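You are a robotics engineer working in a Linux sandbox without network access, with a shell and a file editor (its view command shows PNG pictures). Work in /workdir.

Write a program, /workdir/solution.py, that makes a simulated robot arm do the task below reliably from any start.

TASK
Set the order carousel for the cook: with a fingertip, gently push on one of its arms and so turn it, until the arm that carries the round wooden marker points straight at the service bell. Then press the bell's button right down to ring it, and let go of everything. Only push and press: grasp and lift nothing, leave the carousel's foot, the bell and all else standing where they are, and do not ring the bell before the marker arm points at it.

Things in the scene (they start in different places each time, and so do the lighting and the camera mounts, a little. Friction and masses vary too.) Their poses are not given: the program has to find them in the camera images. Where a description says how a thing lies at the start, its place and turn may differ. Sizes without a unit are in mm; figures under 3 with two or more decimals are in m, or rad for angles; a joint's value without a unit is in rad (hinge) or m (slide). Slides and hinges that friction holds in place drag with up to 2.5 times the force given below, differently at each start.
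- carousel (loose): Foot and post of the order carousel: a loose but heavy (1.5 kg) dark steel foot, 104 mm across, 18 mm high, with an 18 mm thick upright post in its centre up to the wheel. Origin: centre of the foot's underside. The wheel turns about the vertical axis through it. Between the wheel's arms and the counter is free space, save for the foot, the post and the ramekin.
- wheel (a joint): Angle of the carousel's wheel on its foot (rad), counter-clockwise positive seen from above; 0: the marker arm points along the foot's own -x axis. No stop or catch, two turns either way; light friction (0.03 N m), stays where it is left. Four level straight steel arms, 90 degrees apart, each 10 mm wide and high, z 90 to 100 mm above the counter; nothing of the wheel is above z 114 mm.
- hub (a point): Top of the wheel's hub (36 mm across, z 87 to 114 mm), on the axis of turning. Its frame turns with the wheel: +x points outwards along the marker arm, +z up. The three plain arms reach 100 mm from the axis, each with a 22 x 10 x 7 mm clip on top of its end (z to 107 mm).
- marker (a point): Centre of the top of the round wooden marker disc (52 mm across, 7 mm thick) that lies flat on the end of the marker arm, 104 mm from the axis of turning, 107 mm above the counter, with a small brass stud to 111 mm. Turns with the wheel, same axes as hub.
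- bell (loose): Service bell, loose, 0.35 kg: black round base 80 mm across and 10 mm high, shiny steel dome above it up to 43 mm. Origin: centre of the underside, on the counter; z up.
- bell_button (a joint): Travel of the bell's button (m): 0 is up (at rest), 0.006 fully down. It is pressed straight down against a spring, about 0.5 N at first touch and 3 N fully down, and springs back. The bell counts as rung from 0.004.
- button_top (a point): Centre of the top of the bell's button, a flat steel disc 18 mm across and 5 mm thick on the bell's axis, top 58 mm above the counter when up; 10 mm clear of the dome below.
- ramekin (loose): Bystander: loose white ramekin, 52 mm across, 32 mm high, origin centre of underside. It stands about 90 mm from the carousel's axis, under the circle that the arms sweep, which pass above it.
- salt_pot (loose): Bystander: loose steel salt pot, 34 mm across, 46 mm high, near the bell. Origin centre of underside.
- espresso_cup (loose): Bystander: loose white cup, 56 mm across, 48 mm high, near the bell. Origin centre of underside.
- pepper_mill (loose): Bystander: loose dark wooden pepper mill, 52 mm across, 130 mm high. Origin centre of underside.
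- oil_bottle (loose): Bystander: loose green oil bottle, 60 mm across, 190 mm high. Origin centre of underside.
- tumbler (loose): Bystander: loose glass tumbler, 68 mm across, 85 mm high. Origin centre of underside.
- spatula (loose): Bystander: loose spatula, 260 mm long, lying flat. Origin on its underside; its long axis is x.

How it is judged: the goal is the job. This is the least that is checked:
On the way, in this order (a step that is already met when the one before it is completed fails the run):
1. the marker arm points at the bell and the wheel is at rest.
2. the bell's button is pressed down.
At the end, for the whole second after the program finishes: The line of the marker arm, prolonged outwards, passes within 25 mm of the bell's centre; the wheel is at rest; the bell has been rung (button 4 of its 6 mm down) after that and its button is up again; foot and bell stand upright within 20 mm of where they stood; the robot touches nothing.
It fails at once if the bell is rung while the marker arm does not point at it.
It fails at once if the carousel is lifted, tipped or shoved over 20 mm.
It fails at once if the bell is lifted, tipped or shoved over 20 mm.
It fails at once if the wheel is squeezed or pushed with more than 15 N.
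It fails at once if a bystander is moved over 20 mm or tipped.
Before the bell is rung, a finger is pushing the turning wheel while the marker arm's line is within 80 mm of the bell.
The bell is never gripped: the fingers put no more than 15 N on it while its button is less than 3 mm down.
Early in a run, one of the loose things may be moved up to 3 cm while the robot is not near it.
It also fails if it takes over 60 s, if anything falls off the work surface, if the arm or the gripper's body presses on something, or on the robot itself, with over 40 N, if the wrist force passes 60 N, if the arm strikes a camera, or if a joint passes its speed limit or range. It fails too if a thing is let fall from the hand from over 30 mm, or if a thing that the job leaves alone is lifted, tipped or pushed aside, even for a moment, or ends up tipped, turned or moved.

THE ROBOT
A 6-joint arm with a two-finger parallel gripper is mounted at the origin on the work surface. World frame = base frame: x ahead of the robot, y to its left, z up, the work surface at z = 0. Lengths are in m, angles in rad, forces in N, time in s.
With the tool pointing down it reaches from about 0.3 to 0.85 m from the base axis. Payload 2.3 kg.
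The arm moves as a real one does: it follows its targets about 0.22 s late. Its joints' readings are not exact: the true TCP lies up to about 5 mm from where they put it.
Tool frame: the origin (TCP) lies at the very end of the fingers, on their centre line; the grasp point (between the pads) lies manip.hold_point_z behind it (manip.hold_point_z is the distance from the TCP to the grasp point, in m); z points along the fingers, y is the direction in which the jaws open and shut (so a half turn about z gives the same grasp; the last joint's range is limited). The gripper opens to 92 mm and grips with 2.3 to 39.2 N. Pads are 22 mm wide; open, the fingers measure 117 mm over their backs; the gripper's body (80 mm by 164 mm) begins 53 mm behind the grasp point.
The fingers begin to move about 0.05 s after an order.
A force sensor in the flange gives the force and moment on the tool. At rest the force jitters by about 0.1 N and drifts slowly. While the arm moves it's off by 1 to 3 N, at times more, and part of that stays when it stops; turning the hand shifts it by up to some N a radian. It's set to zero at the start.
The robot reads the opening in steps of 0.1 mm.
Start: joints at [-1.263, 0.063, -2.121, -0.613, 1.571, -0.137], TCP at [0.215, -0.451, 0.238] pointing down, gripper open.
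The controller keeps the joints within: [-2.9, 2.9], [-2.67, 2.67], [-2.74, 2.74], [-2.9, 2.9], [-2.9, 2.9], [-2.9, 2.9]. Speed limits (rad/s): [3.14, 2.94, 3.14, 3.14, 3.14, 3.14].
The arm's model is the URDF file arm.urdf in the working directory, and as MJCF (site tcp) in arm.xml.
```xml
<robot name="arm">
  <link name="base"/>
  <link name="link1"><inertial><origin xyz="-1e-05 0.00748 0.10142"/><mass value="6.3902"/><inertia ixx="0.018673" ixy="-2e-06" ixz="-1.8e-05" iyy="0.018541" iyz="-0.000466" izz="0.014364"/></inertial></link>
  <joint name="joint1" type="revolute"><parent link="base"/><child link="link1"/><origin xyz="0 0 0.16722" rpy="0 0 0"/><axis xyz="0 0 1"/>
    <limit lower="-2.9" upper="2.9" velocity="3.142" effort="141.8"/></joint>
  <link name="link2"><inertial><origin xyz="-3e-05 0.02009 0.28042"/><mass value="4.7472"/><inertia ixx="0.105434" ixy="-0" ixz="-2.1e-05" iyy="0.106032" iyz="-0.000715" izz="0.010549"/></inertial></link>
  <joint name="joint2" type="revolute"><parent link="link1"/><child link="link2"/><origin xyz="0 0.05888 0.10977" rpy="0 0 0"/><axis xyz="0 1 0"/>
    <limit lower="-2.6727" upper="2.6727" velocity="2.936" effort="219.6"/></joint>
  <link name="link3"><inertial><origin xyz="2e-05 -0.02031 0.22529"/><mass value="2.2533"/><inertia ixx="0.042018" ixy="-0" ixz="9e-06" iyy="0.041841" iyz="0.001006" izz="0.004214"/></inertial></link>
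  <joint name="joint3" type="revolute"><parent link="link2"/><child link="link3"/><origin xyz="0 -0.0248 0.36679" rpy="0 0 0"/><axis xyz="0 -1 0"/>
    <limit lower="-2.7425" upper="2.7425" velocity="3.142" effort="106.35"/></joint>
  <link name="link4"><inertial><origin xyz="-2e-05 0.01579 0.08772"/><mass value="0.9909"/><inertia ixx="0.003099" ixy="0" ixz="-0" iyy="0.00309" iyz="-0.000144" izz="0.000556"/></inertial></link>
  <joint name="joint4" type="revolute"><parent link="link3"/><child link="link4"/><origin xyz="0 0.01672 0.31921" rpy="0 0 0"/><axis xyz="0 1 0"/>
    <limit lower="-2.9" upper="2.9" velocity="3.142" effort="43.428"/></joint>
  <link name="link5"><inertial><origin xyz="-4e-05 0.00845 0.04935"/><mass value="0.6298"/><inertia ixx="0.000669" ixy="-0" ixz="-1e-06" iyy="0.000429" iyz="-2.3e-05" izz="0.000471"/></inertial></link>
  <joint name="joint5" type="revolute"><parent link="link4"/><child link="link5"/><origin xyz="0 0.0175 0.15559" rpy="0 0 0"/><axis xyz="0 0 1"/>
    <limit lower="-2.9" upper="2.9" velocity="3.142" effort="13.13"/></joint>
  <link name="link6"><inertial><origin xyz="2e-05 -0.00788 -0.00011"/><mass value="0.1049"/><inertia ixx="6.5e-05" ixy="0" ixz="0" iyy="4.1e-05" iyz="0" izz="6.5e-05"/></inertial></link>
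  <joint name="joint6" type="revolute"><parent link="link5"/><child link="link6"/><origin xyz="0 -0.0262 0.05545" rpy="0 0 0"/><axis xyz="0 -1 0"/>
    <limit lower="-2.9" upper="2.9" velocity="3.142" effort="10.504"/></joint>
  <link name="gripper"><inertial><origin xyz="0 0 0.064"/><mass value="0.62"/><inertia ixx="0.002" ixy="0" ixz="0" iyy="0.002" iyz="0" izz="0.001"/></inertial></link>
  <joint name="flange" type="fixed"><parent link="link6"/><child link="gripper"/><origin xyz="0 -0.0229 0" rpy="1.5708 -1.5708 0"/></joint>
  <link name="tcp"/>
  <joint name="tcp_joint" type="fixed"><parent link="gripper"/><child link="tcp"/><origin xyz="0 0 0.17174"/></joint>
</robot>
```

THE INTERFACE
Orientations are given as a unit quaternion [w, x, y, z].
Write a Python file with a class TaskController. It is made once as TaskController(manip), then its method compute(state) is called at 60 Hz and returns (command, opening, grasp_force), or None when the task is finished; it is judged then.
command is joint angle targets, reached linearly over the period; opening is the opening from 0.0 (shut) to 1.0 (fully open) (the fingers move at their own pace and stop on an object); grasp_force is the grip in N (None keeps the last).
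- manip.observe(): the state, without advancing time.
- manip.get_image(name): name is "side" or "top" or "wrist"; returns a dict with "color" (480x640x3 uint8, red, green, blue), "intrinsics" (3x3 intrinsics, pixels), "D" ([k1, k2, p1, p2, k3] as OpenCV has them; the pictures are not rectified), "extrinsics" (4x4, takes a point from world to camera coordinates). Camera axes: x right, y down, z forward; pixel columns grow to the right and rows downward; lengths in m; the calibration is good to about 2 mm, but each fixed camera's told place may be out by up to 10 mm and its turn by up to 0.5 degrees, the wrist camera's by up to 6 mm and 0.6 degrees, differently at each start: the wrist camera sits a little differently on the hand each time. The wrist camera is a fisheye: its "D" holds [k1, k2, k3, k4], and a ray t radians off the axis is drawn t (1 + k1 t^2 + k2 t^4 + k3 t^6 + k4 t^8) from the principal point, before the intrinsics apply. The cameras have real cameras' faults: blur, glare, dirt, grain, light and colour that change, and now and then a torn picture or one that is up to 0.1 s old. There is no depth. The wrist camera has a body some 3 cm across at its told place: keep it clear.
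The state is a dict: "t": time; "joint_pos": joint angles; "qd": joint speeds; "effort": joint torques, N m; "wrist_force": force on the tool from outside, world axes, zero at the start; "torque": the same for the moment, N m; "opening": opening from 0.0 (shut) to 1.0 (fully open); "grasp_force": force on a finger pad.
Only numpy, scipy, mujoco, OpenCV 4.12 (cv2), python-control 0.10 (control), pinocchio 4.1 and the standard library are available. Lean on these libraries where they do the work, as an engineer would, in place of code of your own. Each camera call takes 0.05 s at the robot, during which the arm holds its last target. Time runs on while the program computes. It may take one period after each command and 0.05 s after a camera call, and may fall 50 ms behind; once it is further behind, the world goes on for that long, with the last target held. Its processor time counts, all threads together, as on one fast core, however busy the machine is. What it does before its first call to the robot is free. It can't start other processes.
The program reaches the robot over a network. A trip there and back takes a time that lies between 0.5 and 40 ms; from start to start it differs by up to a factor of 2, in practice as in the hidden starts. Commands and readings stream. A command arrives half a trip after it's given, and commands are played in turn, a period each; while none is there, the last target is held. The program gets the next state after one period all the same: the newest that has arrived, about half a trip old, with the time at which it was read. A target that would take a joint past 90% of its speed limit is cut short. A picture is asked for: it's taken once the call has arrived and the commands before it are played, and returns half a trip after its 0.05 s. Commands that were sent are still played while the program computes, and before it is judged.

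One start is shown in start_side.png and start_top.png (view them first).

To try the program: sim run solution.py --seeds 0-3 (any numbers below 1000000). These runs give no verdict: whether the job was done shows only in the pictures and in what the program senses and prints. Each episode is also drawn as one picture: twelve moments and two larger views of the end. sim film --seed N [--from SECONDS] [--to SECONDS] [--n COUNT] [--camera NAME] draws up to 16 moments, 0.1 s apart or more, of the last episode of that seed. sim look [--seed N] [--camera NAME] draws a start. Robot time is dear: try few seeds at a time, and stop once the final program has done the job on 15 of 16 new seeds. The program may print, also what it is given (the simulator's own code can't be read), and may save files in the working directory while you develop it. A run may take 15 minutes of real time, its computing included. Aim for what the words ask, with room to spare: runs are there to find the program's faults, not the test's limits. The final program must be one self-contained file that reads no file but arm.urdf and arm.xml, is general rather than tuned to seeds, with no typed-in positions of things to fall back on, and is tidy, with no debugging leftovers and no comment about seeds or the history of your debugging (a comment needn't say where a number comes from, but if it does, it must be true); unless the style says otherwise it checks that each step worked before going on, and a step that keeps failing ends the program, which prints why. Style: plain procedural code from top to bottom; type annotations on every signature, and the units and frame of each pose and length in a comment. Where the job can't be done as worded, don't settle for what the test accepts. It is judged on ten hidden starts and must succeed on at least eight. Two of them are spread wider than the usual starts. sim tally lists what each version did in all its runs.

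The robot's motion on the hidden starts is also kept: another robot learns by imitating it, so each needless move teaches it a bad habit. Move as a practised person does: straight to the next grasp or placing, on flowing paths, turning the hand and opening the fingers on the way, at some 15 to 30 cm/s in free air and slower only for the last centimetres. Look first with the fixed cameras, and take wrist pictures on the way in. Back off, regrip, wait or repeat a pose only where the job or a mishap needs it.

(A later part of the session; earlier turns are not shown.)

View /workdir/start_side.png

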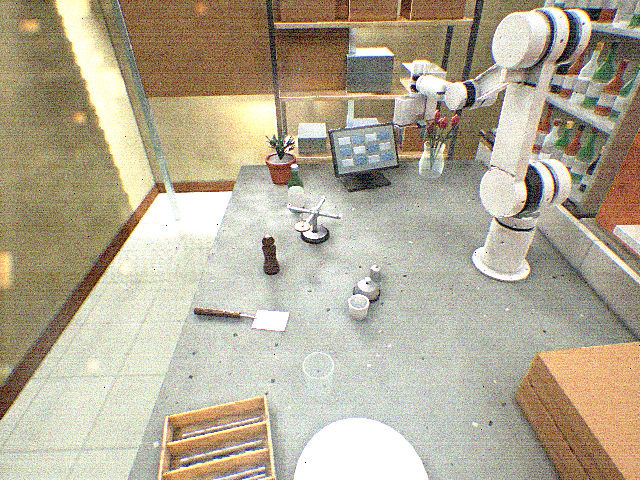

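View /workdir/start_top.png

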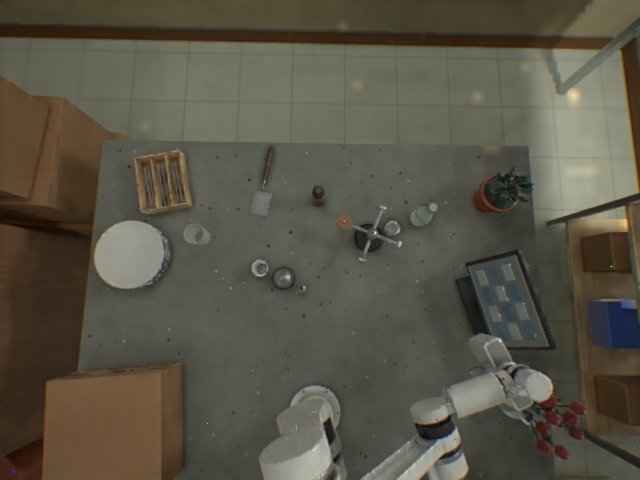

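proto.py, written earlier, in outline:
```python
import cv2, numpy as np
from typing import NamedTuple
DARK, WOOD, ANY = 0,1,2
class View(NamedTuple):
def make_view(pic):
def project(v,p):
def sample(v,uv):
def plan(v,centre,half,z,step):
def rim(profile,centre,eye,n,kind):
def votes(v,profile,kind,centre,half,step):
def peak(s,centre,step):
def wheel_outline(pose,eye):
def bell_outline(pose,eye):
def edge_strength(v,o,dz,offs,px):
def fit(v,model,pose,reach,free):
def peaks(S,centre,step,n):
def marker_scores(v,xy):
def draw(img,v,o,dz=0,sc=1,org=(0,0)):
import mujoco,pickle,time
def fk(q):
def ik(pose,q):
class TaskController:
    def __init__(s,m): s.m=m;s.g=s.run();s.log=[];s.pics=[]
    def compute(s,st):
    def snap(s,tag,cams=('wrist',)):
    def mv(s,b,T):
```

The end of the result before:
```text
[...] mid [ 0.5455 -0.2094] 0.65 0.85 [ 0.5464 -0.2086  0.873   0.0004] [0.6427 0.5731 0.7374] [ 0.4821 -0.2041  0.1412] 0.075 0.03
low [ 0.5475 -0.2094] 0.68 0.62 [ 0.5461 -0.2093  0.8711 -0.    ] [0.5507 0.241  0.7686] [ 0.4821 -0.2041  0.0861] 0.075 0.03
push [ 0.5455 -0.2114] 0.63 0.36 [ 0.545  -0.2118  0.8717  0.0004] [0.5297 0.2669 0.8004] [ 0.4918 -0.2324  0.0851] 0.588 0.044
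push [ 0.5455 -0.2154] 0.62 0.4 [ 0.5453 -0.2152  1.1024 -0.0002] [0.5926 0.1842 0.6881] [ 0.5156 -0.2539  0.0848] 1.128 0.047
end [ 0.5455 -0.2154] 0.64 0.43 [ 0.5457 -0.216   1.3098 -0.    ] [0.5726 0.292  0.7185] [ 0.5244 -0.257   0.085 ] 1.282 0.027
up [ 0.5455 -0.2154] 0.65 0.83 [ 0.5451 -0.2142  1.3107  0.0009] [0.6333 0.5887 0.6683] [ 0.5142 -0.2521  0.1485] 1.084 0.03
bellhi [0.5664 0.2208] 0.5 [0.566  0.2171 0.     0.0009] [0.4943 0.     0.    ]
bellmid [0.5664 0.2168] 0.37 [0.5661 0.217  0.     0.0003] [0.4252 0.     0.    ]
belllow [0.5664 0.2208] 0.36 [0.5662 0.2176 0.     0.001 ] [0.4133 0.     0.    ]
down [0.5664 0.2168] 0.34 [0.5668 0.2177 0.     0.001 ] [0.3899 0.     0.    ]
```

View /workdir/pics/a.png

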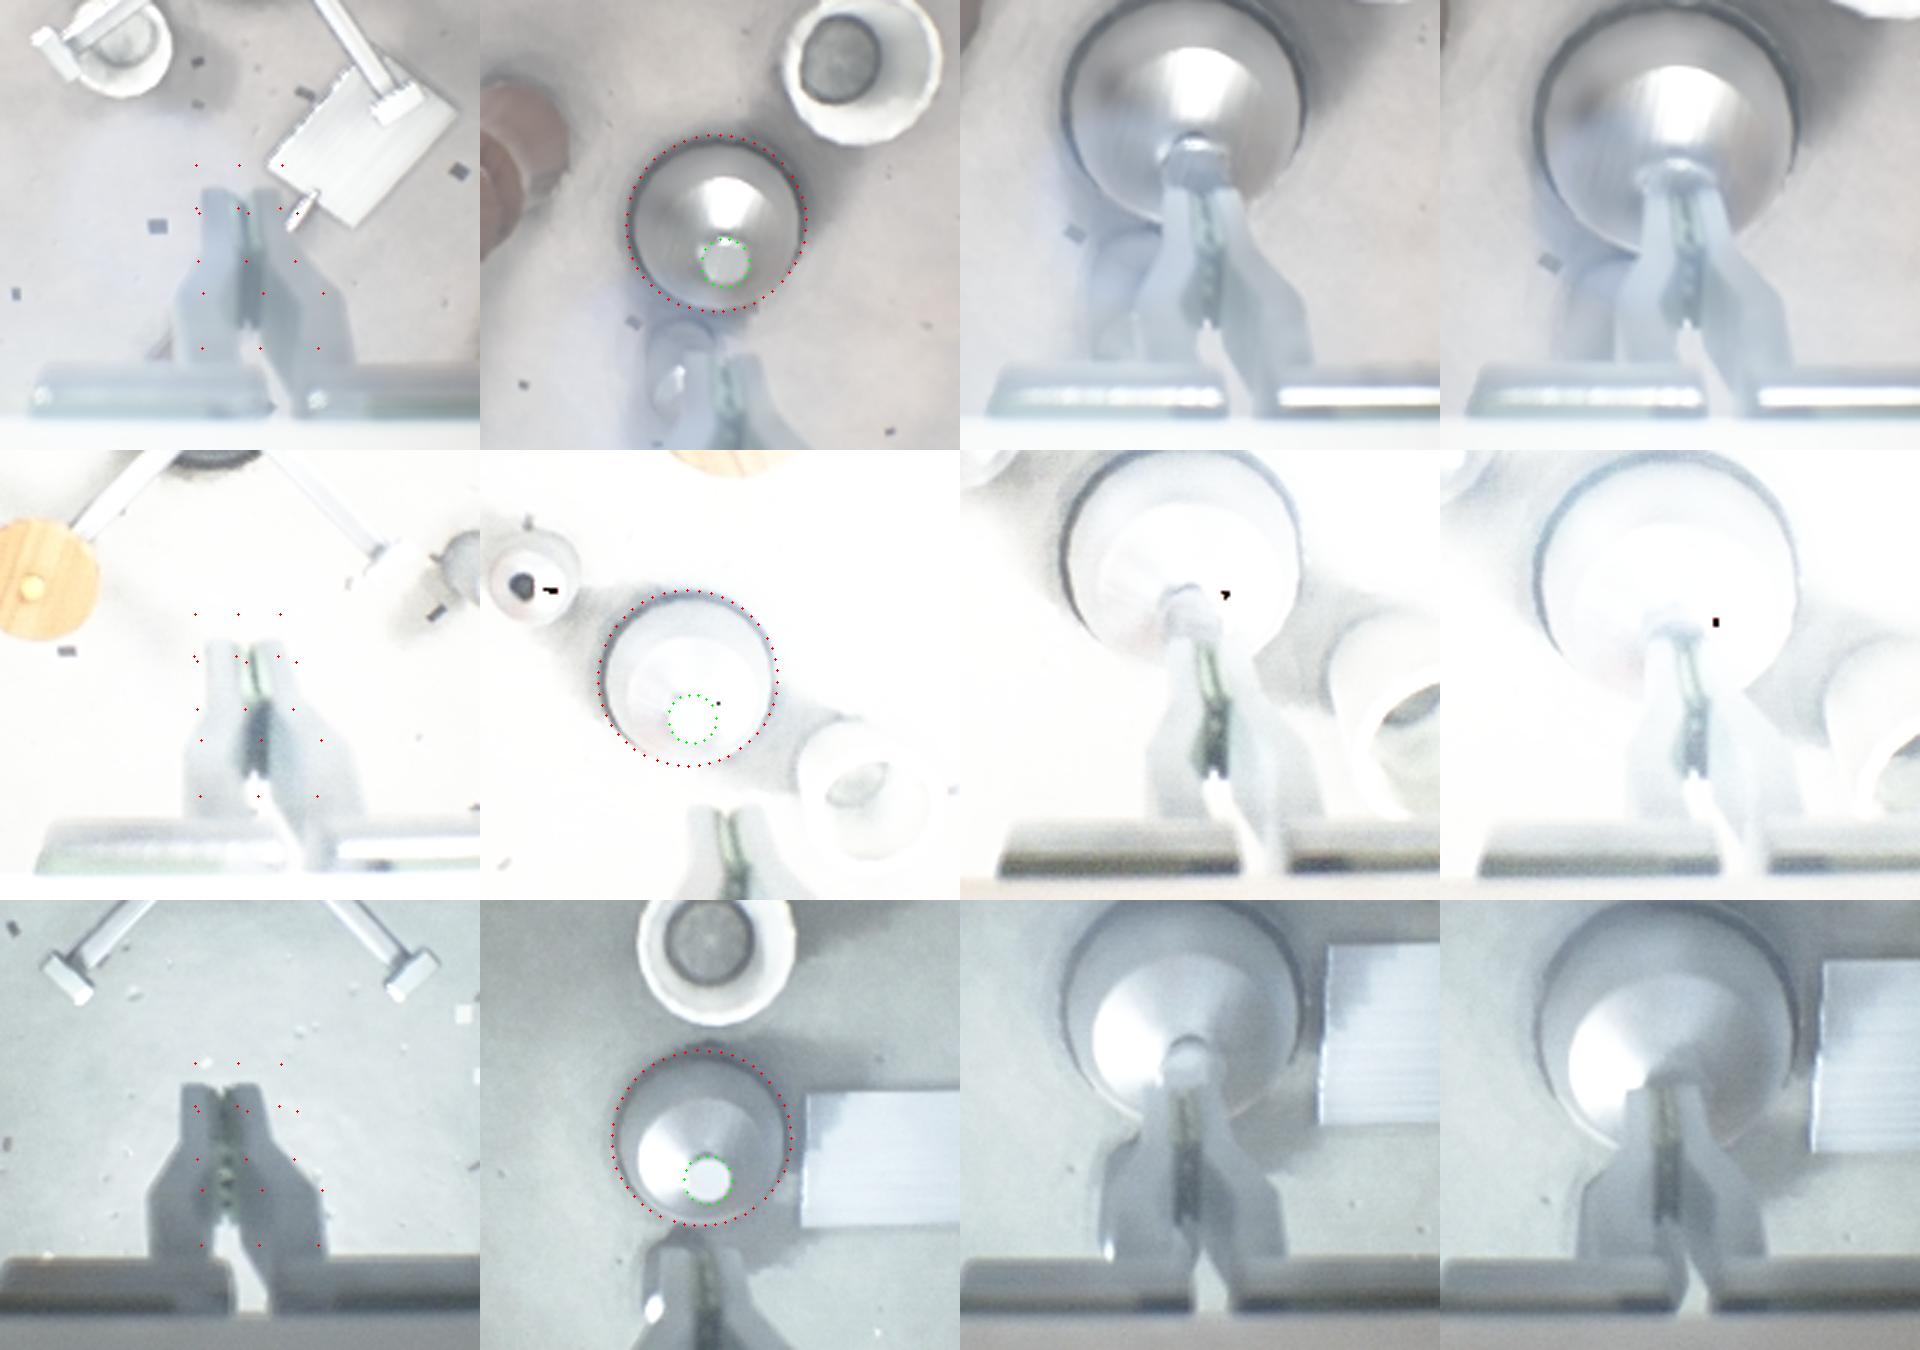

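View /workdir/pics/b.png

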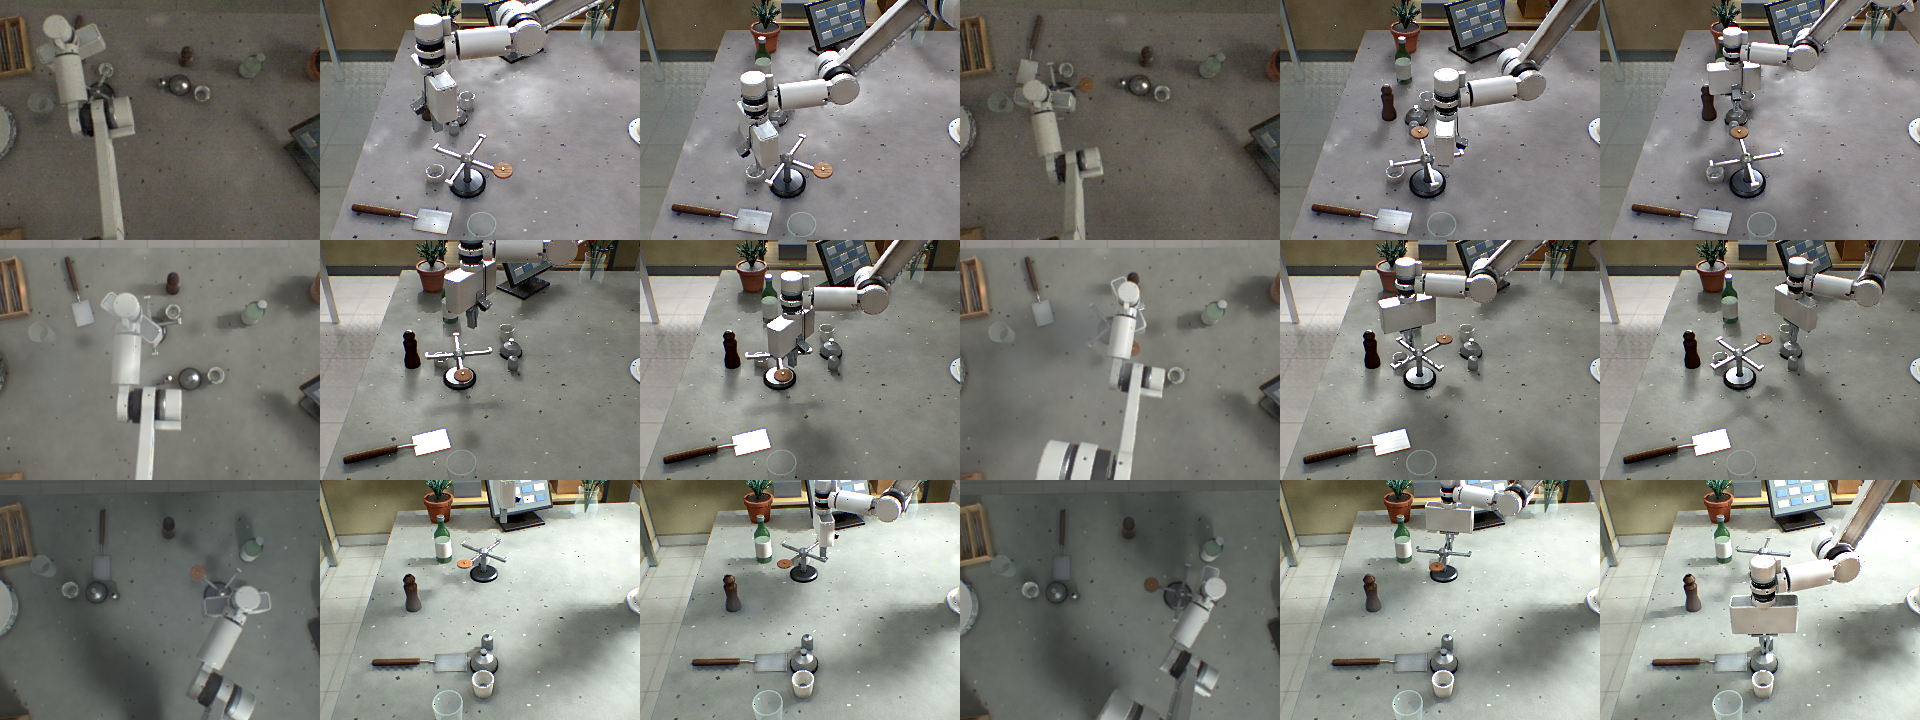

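```bash
cd /workdir; cat > v.py <<'E'
from proto import *
import glob
np.set_printoptions(precision=4,suppress=True,linewidth=200)
P=[pickle.load(open(f,'rb')) for f in sorted(glob.glob('data/p_*.pkl'))]
rows=[]
for log,pics,(W,B) in P:
    row=[]
    for tag,c,p,st in pics:
        v=make_view(p)
        if c=='wrist' and tag in('low','end','up'):
            xy,s=peak(votes(v,FOOT,DARK,W[:2],.045,.002),W[:2],.002);a,m=marker_scores(v,xy)
            pose,q=fit(v,wheel_outline,[*xy,a[m.argmax()],0],.008,[1,1,1,.005])
            im=cv2.resize(p['color'][0:360,170:600,::-1],None,fx=1.5,fy=1.5,interpolation=cv2.INTER_CUBIC)
            draw(im,v,wheel_outline(pose,v.eye-[0,0,pose[3]]),pose[3],1.5,(170,0));row.append(im)
    rows.append(np.hstack(row))
cv2.imwrite('pics/a.png',np.vstack(rows))
log,pics,(W,B)=P[0]
T=np.array([l[0]['t'] for l in log]);C=np.array([l[1] for l in log]);
A=[]
for l in log:
    p,R=fk(l[0]['joint_pos']);A.append([*p,np.arctan2(R[1,0],R[0,0])])
A=np.array(A)
for i in range(280,600,5):
    d=A[i,:2]-W[:2];print(round(T[i],3),round(C[i,3],4),round(A[i,3],4),round(np.arctan2(-d[1],-d[0]),4),round(np.linalg.norm(d),4),round(A[i,2],4),(log[i][0]['joint_pos']-log[i][2])*1000,round(log[i][0]['qd'][5],2))
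E
python v.py
```

View /workdir/pics/a.png

```text
5.167 -2.822 -2.678 -2.8222 0.06 0.1189 [  -0.0218  -42.4539   10.7577   53.4788    0.0239 -144.0341] 0.0
5.25 -2.822 -2.678 -2.8219 0.0598 0.1106 [  -0.0127  -39.1039    8.5654   48.9362   -0.0148 -144.0276] -0.0
5.333 -2.822 -2.678 -2.822 0.0597 0.1027 [  -0.0432  -31.6856    6.1674   39.6663    0.0025 -144.0288] 0.0
5.417 -2.822 -2.678 -2.8215 0.0596 0.0957 [  -0.0079  -20.417     3.7243   26.2715   -0.0061 -144.0446] -0.0
5.5 -2.822 -2.678 -2.8214 0.0596 0.0904 [  -0.0135  -10.8345    1.9303   15.0766    0.0033 -144.0224] -0.0
5.583 -2.822 -2.6779 -2.8213 0.0596 0.0874 [  -0.0038   -5.0801    0.9257    7.9751    0.02   -144.0532] 0.0
5.667 -2.822 -2.678 -2.822 0.0599 0.0863 [  -0.0153   -2.666     0.5573    3.9362   -0.0092 -144.052 ] 0.0
5.75 -2.822 -2.678 -2.8222 0.0602 0.0863 [   0.0158   -2.0117    0.5233    1.8871   -0.0152 -144.0297] 0.0
5.933 -2.8197 -2.678 -2.8228 0.0603 0.0859 [  -0.2132   -1.1847    0.232     0.3111   -0.0137 -141.9517] 0.0
6.017 -2.8062 -2.678 -2.8227 0.0601 0.0855 [  -1.3554   -0.6979    0.1511    0.217    -0.0102 -129.5756] 0.0
6.1 -2.7812 -2.6778 -2.8204 0.0601 0.0853 [  -3.256    -0.3243    0.2904    0.1848   -0.0059 -106.5804] -0.0
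6.183 -2.7452 -2.6771 -2.8124 0.06 0.0851 [ -5.5764   0.1223   0.7093   0.414   -0.0168 -73.6394] 0.0
6.267 -2.6991 -2.6758 -2.7961 0.06 0.0851 [ -8.0176   0.6589   1.7733   0.9133  -0.013  -31.3164] -0.0
6.35 -2.6436 -2.6734 -2.7666 0.06 0.085 [-10.109    1.5759   3.4568   1.754   -0.0036  19.6948] -0.0
6.433 -2.5793 -2.6683 -2.7251 0.0599 0.0847 [-11.8842   3.0482   5.7489   2.9702   0.0159  77.1159] -0.12
6.517 -2.5069 -2.6441 -2.674 0.0597 0.0842 [-13.4523   5.259    8.8771   4.6604  -0.0155 123.6835] -0.35
6.6 -2.4273 -2.6014 -2.6148 0.0596 0.0838 [-14.8558   7.5882  12.8076   6.8433  -0.023  159.2816] -0.55
6.683 -2.341 -2.5436 -2.5492 0.0595 0.0838 [-16.0678   9.907   17.697    9.3836   0.0079 186.5317] -0.7
6.767 -2.2488 -2.474 -2.4749 0.0596 0.0839 [-16.8148  12.4073  23.2996  12.3362   0.0024 208.4004] -0.82
6.85 -2.1513 -2.3952 -2.3937 0.0596 0.0839 [-17.1746  15.1512  29.4083  15.5552  -0.0272 226.7571] -0.91
6.933 -2.0494 -2.3091 -2.3061 0.0596 0.0839 [-17.1314  18.1617  35.8525  18.9867  -0.0095 242.6205] -0.99
7.017 -1.9436 -2.2168 -2.2128 0.0596 0.0839 [-16.6503  21.1645  42.3749  22.5203   0.0257 256.5362] -1.06
7.1 -1.8347 -2.1191 -2.1147 0.0596 0.0839 [-15.719   24.107   48.7751  25.9739   0.0478 268.6945] -1.12
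7.183 -1.7234 -2.0171 -2.0161 0.0597 0.0841 [-14.3819  26.8336  55.0601  28.7804  -0.0582 279.2837] -1.17
7.267 -1.6105 -1.9112 -1.9111 0.0597 0.0843 [-12.4611  29.1862  60.5672  31.6466  -0.0534 288.2635] -1.22
7.35 -1.4965 -1.8025 -1.803 0.0598 0.0844 [-10.1741  31.1102  65.0658  34.0978  -0.047  295.7876] -1.26
7.492 -1.3823 -1.6168 -1.6143 0.0598 0.0844 [ -4.9406  25.      52.0567  27.3928   0.     229.5457] -1.1
7.575 -1.2685 -1.5292 -1.5198 0.0599 0.0843 [ -2.9721  27.5964  58.2501  31.6636  -0.001  257.7223] -1.02
7.658 -1.1558 -1.4377 -1.4389 0.06 0.0845 [ -0.729   30.9316  65.5282  34.8743   0.0616 281.1644] -1.13
7.742 -1.045 -1.3377 -1.3452 0.0601 0.0845 [  2.0044  32.514   68.8843  36.1463   0.2691 294.7328] -1.23
7.825 -0.9367 -1.2321 -1.2375 0.0601 0.0844 [  5.0227  32.3011  68.4578  36.3046   0.3142 300.4358] -1.28
7.908 -0.8316 -1.1235 -1.128 0.0606 0.0844 [  8.7767  31.0854  66.025   35.3892   0.3454 300.624 ] -1.31
7.992 -0.7305 -1.0148 -1.0222 0.0613 0.0844 [ 12.5151  29.3192  62.3852  33.7901   0.4919 296.7867] -1.3
8.075 -0.6341 -0.9086 -0.9199 0.0616 0.0844 [ 15.1608  27.1584  57.827   31.4682   0.565  289.7339] -1.29
8.158 -0.543 -0.8058 -0.8199 0.0615 0.0844 [ 17.015   24.7091  52.5653  28.7768   0.5499 279.8687] -1.25
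8.242 -0.4579 -0.7069 -0.7236 0.0616 0.0843 [ 18.3555  22.1022  46.7903  25.7771   0.6892 267.3566] -1.21
8.325 -0.3797 -0.6128 -0.6314 0.0615 0.0843 [ 19.0807  19.4104  40.8365  22.7161   0.6514 252.18  ] -1.15
8.408 -0.3089 -0.5242 -0.5451 0.0615 0.0843 [ 19.2298  16.7314  34.94    19.5676   0.6554 234.4981] -1.09
8.542 -0.2463 -0.3971 -0.4194 0.0615 0.0842 [ 15.4035  10.9319  21.8906  12.6354   0.6975 166.1793] -0.87
8.625 -0.1926 -0.3374 -0.3584 0.0615 0.0842 [ 15.3555   9.5683  18.8533  11.1571   0.6315 160.1662] -0.73
8.708 -0.1485 -0.2823 -0.308 0.0614 0.0842 [ 15.0555   8.5224  16.5097   9.719    0.667  148.9214] -0.69
8.792 -0.1146 -0.2306 -0.2587 0.0614 0.0842 [ 13.8691   7.2401  13.4204   7.8834   0.6333 129.8284] -0.64
8.875 -0.0918 -0.1845 -0.2126 0.0614 0.0841 [ 11.8927   5.7093   9.8477   5.9979   0.6517 104.5484] -0.55
8.958 -0.0807 -0.1461 -0.1737 0.0614 0.0841 [ 9.3613  4.1503  6.4784  4.2299  0.6053 74.7238] -0.44
9.042 -0.0797 -0.1171 -0.1439 0.0613 0.0841 [ 6.627   2.8065  3.4161  2.5246  0.6202 44.0553] -0.31
9.125 -0.0797 -0.0984 -0.1238 0.0613 0.0841 [ 4.6913  1.8883  1.496   1.5195  0.6179 23.387 ] -0.18
9.208 -0.0797 -0.0885 -0.1083 0.061 0.0842 [ 3.0501  1.3344  0.6001  0.9454  0.6339 11.8401] -0.1
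9.292 -0.0797 -0.0837 -0.0977 0.0606 0.0845 [1.8274 0.8961 0.3604 0.527  0.6125 5.8191] -0.05
9.375 -0.0797 -0.0815 -0.0904 0.0603 0.0847 [1.0313 0.5773 0.268  0.3298 0.461  2.8074] -0.02
9.617 -0.0945 -0.0798 -0.0817 0.0601 0.0849 [ -1.1666   2.1799  -1.91    -3.85     0.152  -15.8338] -0.0
9.7 -0.143 -0.0815 -0.0815 0.0601 0.085 [ -5.5835   8.4303  -8.3071 -16.6786   0.0982 -67.082 ] 0.11
9.783 -0.2045 -0.0982 -0.0819 0.06 0.0856 [ -11.1091   14.9604  -16.4133  -31.5058    0.0101 -117.3323] 0.32
9.867 -0.2573 -0.1318 -0.0971 0.06 0.0875 [ -14.1227   17.4719  -20.5737  -36.6236   -0.7423 -139.6012] 0.52
9.95 -0.2797 -0.1761 -0.1411 0.0595 0.0912 [ -12.3768   14.0369  -17.2996  -30.8779   -0.7397 -116.017 ] 0.6
10.033 -0.2797 -0.2184 -0.1924 0.0589 0.0954 [ -8.1639  14.936  -11.6467 -28.1406  -0.7212 -69.4355] 0.48
10.117 -0.2797 -0.2474 -0.2285 0.0587 0.0986 [ -5.138   28.5416 -10.4775 -41.6799  -0.7835 -37.3839] 0.29
10.2 -0.2797 -0.2641 -0.2415 0.0595 0.1012 [ -3.45    47.3125 -13.6883 -60.6362  -0.7332 -19.0429] 0.16
10.283 -0.2797 -0.2726 -0.248 0.0602 0.1062 [ -2.2896  61.7229 -18.2945 -76.6127  -0.7408  -9.407 ] 0.08
10.367 -0.2797 -0.2766 -0.2579 0.0601 0.1155 [ -1.5054  66.0385 -21.5209 -84.648   -0.7214  -4.6038] 0.04
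10.45 -0.2797 -0.2786 -0.2672 0.0596 0.1272 [ -1.116   59.74   -21.8865 -81.2931  -0.7306  -2.1949] 0.02
10.533 -0.2797 -0.2796 -0.2738 0.0592 0.1392 [ -0.9581  43.7295 -17.7765 -63.7831  -0.7026  -1.0655] 0.01
10.675 -0.2834 -0.2802 -0.2813 0.0586 0.1549 [  0.9295  12.7354  -6.021  -24.7184  -0.731   -2.2226] 0.0
10.758 -0.2978 -0.2806 -0.2809 0.0589 0.1584 [  7.7665   5.3833  -2.161  -12.5096  -0.4811  -9.4954] 0.01
10.842 -0.3223 -0.2831 -0.2728 0.0595 0.1586 [ 18.9436   3.8577  -0.5993  -5.7942  -0.2918 -20.1941] 0.05
```

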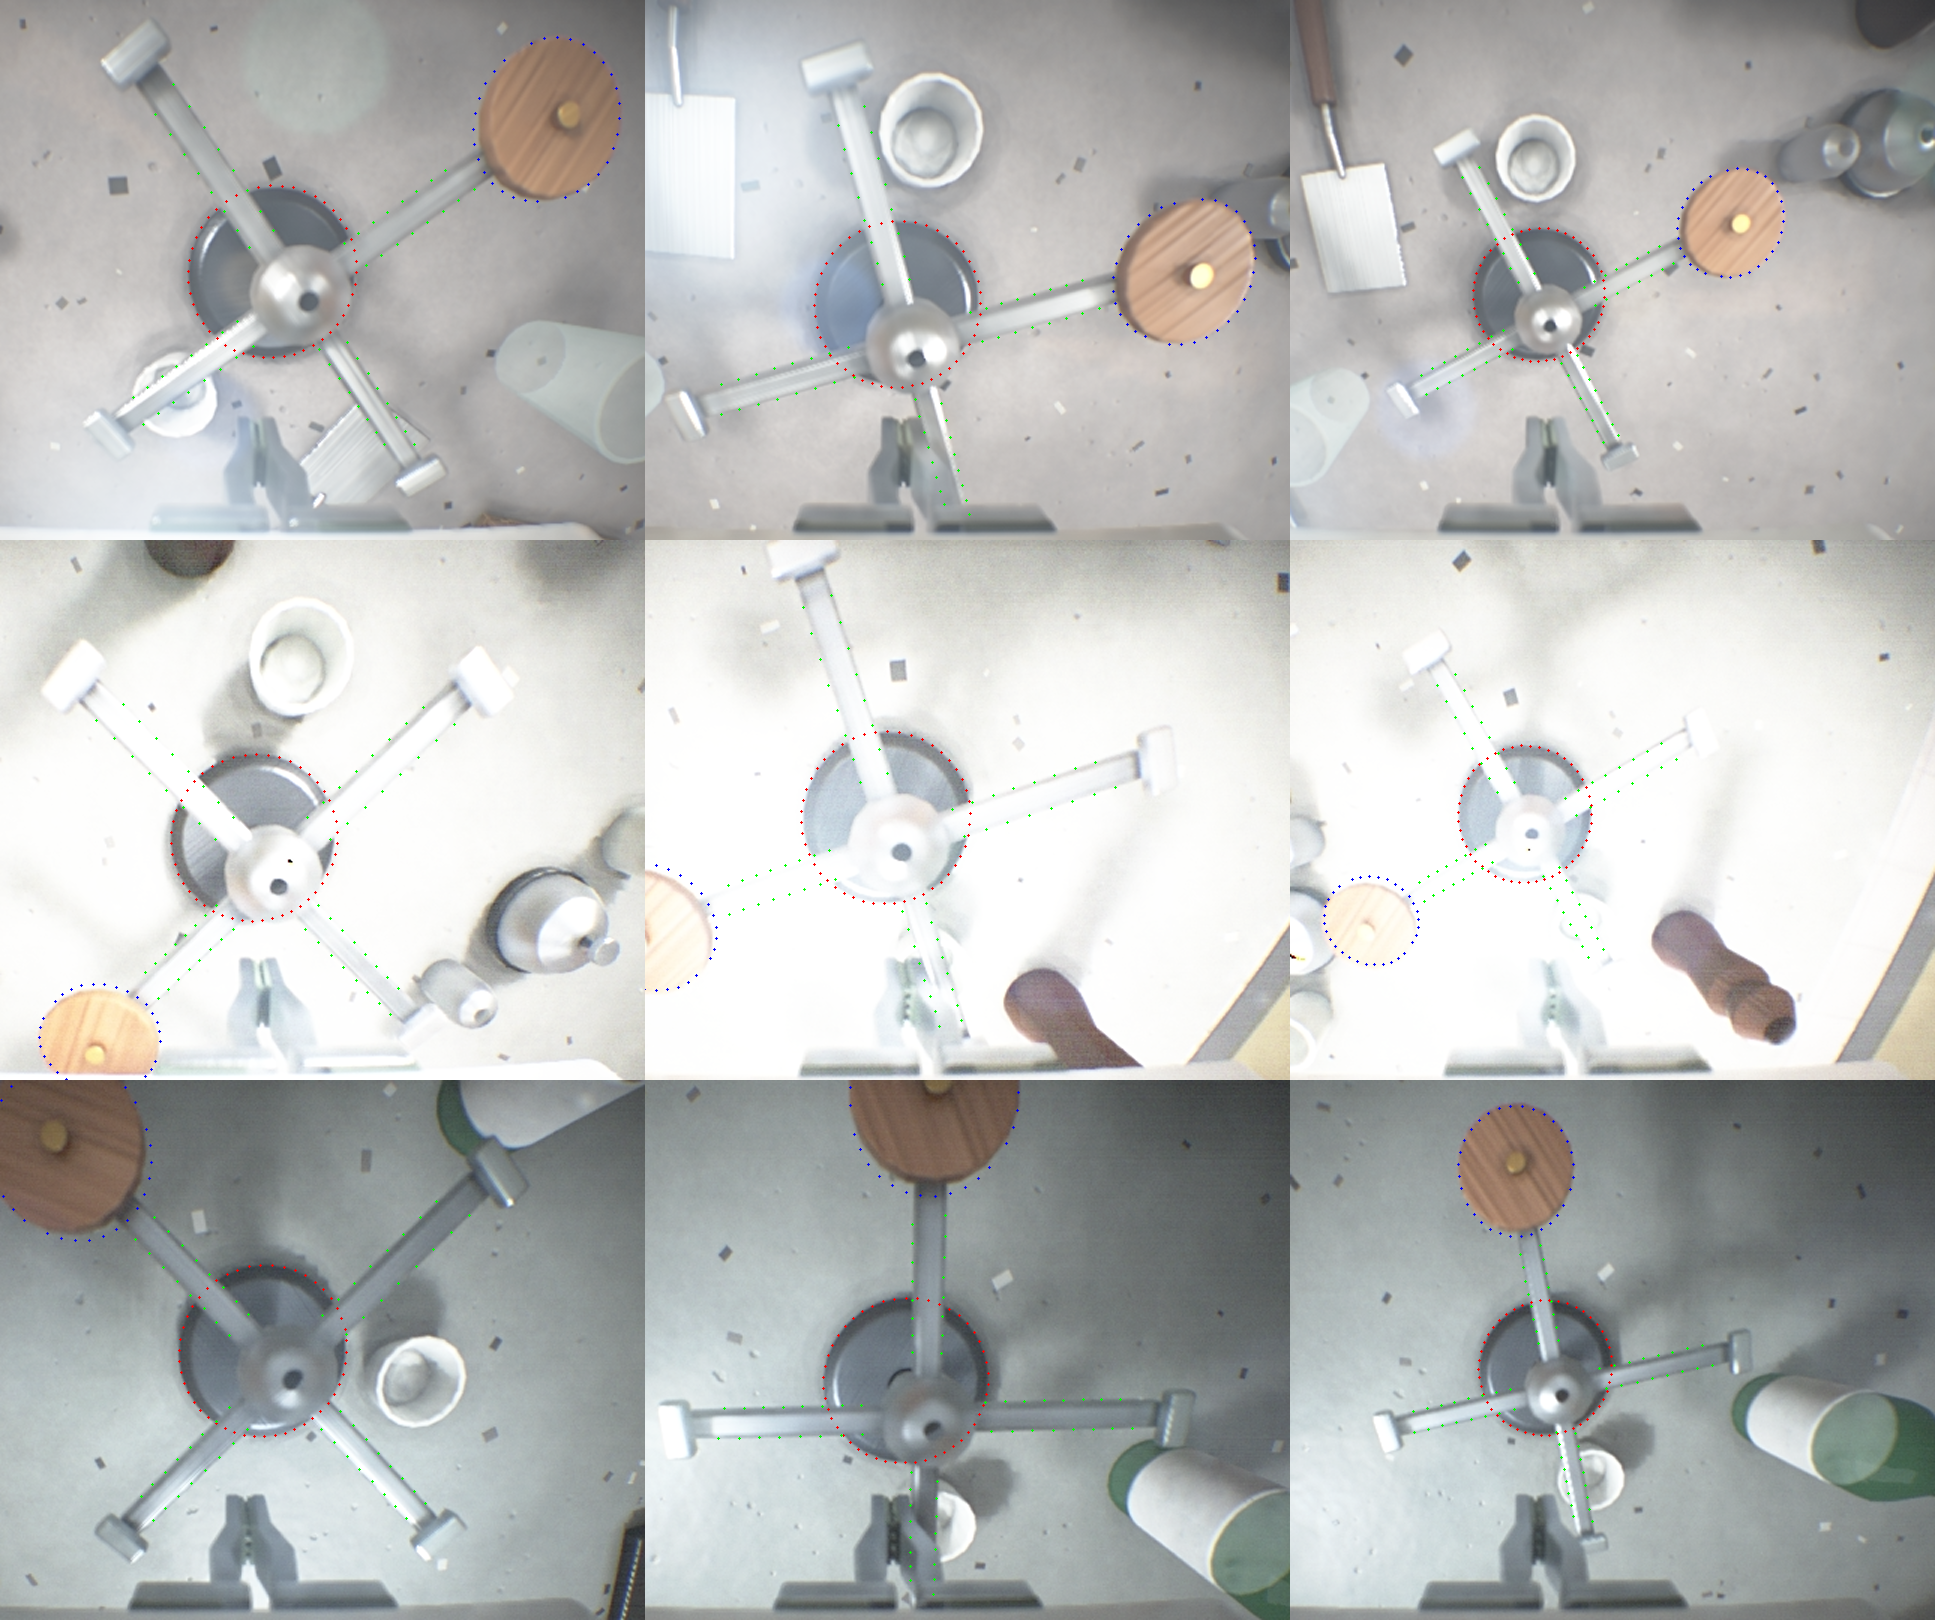

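```bash
cd /workdir; cat > v.py <<'E'
from proto import *
import glob
np.set_printoptions(precision=4,suppress=True,linewidth=200)
P=[pickle.load(open(f,'rb')) for f in sorted(glob.glob('data/p_*.pkl'))]
for log,pics,(W,B) in P:
    for tag,c,p,st in pics:
        v=make_view(p)
        if c=='wrist' and tag in('hi','mid','low','end','up'):
            xy,s=peak(votes(v,FOOT,DARK,W[:2],.045,.002),W[:2],.002);a,m=marker_scores(v,xy)
            pose,q=fit(v,wheel_outline,[*xy,a[m.argmax()],0],.008,[1,1,1,.005])
            f,qf=fit(v,lambda p,e:rim(FOOT,p,e,64,DARK),pose,.005,[1,1,1e-4,.05])
            u=np.array([np.cos(pose[2]),np.sin(pose[2])])
            m,qm=fit(v,lambda p,e:rim(DISC,p,e,64,WOOD),[*(pose[:2]+.104*u),0,0],.008,[1,1,1e-4,.05])
            m0,qm0=fit(v,lambda p,e:rim(DISC,p,e,64,WOOD),[*(pose[:2]+.104*u),0,0],.008,[1,1,1e-4,1e-5])
            ar,qa=fit(v,lambda p,e:wheel_outline(p,e)[80:],pose,.003,[1,1,1,1e-5])
            print(tag,pose,'foot',f[[0,1,3]],round(qf[0],2),'mark dz',round(m[3],4),round(qm[1],2),'dist',round(np.linalg.norm(m0[:2]-ar[:2]),4),round(np.arctan2(*(m0-ar)[1::-1])%6.2832,4),'arms',ar[:3])
E
python v.py
```

```text
hi [ 0.619   0.2098  2.6696 -0.0006] foot [ 0.6197  0.2103 -0.0043] 0.69 mark dz -0.0069 0.88 dist 0.1052 2.673 arms [0.6197 0.2097 2.66  ]
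mid [0.6193 0.2092 2.6654 0.0006] foot [ 0.6199  0.2101 -0.0029] 0.72 mark dz -0.0037 0.88 dist 0.1057 2.6679 arms [0.6197 0.2089 2.6615]
low [0.6194 0.2098 2.6758 0.0009] foot [ 0.6198  0.2098 -0.0028] 0.59 mark dz -0.0019 0.86 dist 0.1059 2.6736 arms [0.6197 0.2097 2.6745]
end [0.6082 0.2035 4.9199 0.0029] foot [ 0.6083  0.2039 -0.0023] 0.52 mark dz 0.0017 0.79 dist 0.1072 4.9127 arms [0.6081 0.2041 4.9191]
up [0.6082 0.2048 4.9346 0.0015] foot [ 0.6082  0.2051 -0.0035] 0.72 mark dz -0.0008 0.78 dist 0.1061 4.9304 arms [0.6081 0.2052 4.9311]
hi [0.6334 0.0195 1.7146 0.0004] foot [ 0.6339  0.0197 -0.0034] 0.69 mark dz -0.0074 0.76 dist 0.1064 1.7072 arms [0.6327 0.0179 1.7131]
mid [0.6329 0.0187 1.7079 0.0023] foot [ 0.6336  0.019  -0.0018] 0.72 mark dz -0.0026 0.81 dist 0.1073 1.7149 arms [0.6329 0.0177 1.701 ]
low [0.6324 0.0181 1.7032 0.0029] foot [ 0.6333  0.0185 -0.0009] 0.58 mark dz 0.0015 0.58 dist 0.1093 1.7208 arms [0.6326 0.0172 1.6987]
end [0.6406 0.0118 3.8661 0.0014] foot [ 0.6413  0.012  -0.0015] 0.62 mark dz -0.0022 0.53 dist 0.1083 3.8757 arms [0.6416 0.0124 3.8731]
up [ 0.6398  0.011   3.8594 -0.0004] foot [ 0.6399  0.0113 -0.0021] 0.61 mark dz -0.0011 0.4 dist 0.108 3.8755 arms [0.6404 0.0111 3.8649]
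hi [ 0.5462 -0.208   0.8736 -0.0003] foot [ 0.5461 -0.2082 -0.0029] 0.69 mark dz -0.0054 0.94 dist 0.1047 0.8693 arms [ 0.546  -0.208   0.8781]
mid [ 0.5464 -0.2086  0.873   0.0004] foot [ 0.5462 -0.2086 -0.0019] 0.71 mark dz -0.0038 0.93 dist 0.1055 0.8716 arms [ 0.5463 -0.2088  0.8719]
low [ 0.5461 -0.2093  0.8711 -0.    ] foot [ 0.5463 -0.2089 -0.0015] 0.7 mark dz -0.0001 0.86 dist 0.1071 0.8715 arms [ 0.5461 -0.2095  0.87  ]
end [ 0.5457 -0.216   1.3098 -0.    ] foot [ 0.5458 -0.2158 -0.0016] 0.63 mark dz -0.0008 0.86 dist 0.107 1.3091 arms [ 0.546  -0.2161  1.3094]
up [ 0.5451 -0.2142  1.3107  0.0009] foot [ 0.5451 -0.2146 -0.0019] 0.74 mark dz -0.0027 0.93 dist 0.1058 1.3134 arms [ 0.5454 -0.2146  1.3086]
```

```bash
cd /workdir; cat > v.py <<'E'
from proto import *
import glob
np.set_printoptions(precision=4,suppress=True,linewidth=200)
P=[pickle.load(open(f,'rb')) for f in sorted(glob.glob('data/p_*.pkl'))]
log,pics,_=P[2]
g=lambda t,c:[p for tag,cc,p,st in pics if tag==t and cc==c][0]['color'][...,::-1]
a=np.vstack([cv2.resize(g(t,'wrist')[260:370,120:570],None,fx=4,fy=4,interpolation=cv2.INTER_CUBIC) for t in('start','hi')])
b=[]
for (l,pics,_) in P:
  for tag,c,p,st in pics:
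    if c=='side' and tag in('down','hi'):
        v=make_view(p);tp,R=fk(st['joint_pos']);u=project(v,tp[None])[0].astype(int)
        b.append(cv2.resize(p['color'][u[1]-60:u[1]+20,u[0]-37:u[0]+38,::-1],None,fx=8,fy=8,interpolation=cv2.INTER_CUBIC))
cv2.imwrite('pics/a.png',np.vstack([a,np.hstack(b[:3]),np.hstack(b[3:])]))
E
python v.py
```

View /workdir/pics/a.png

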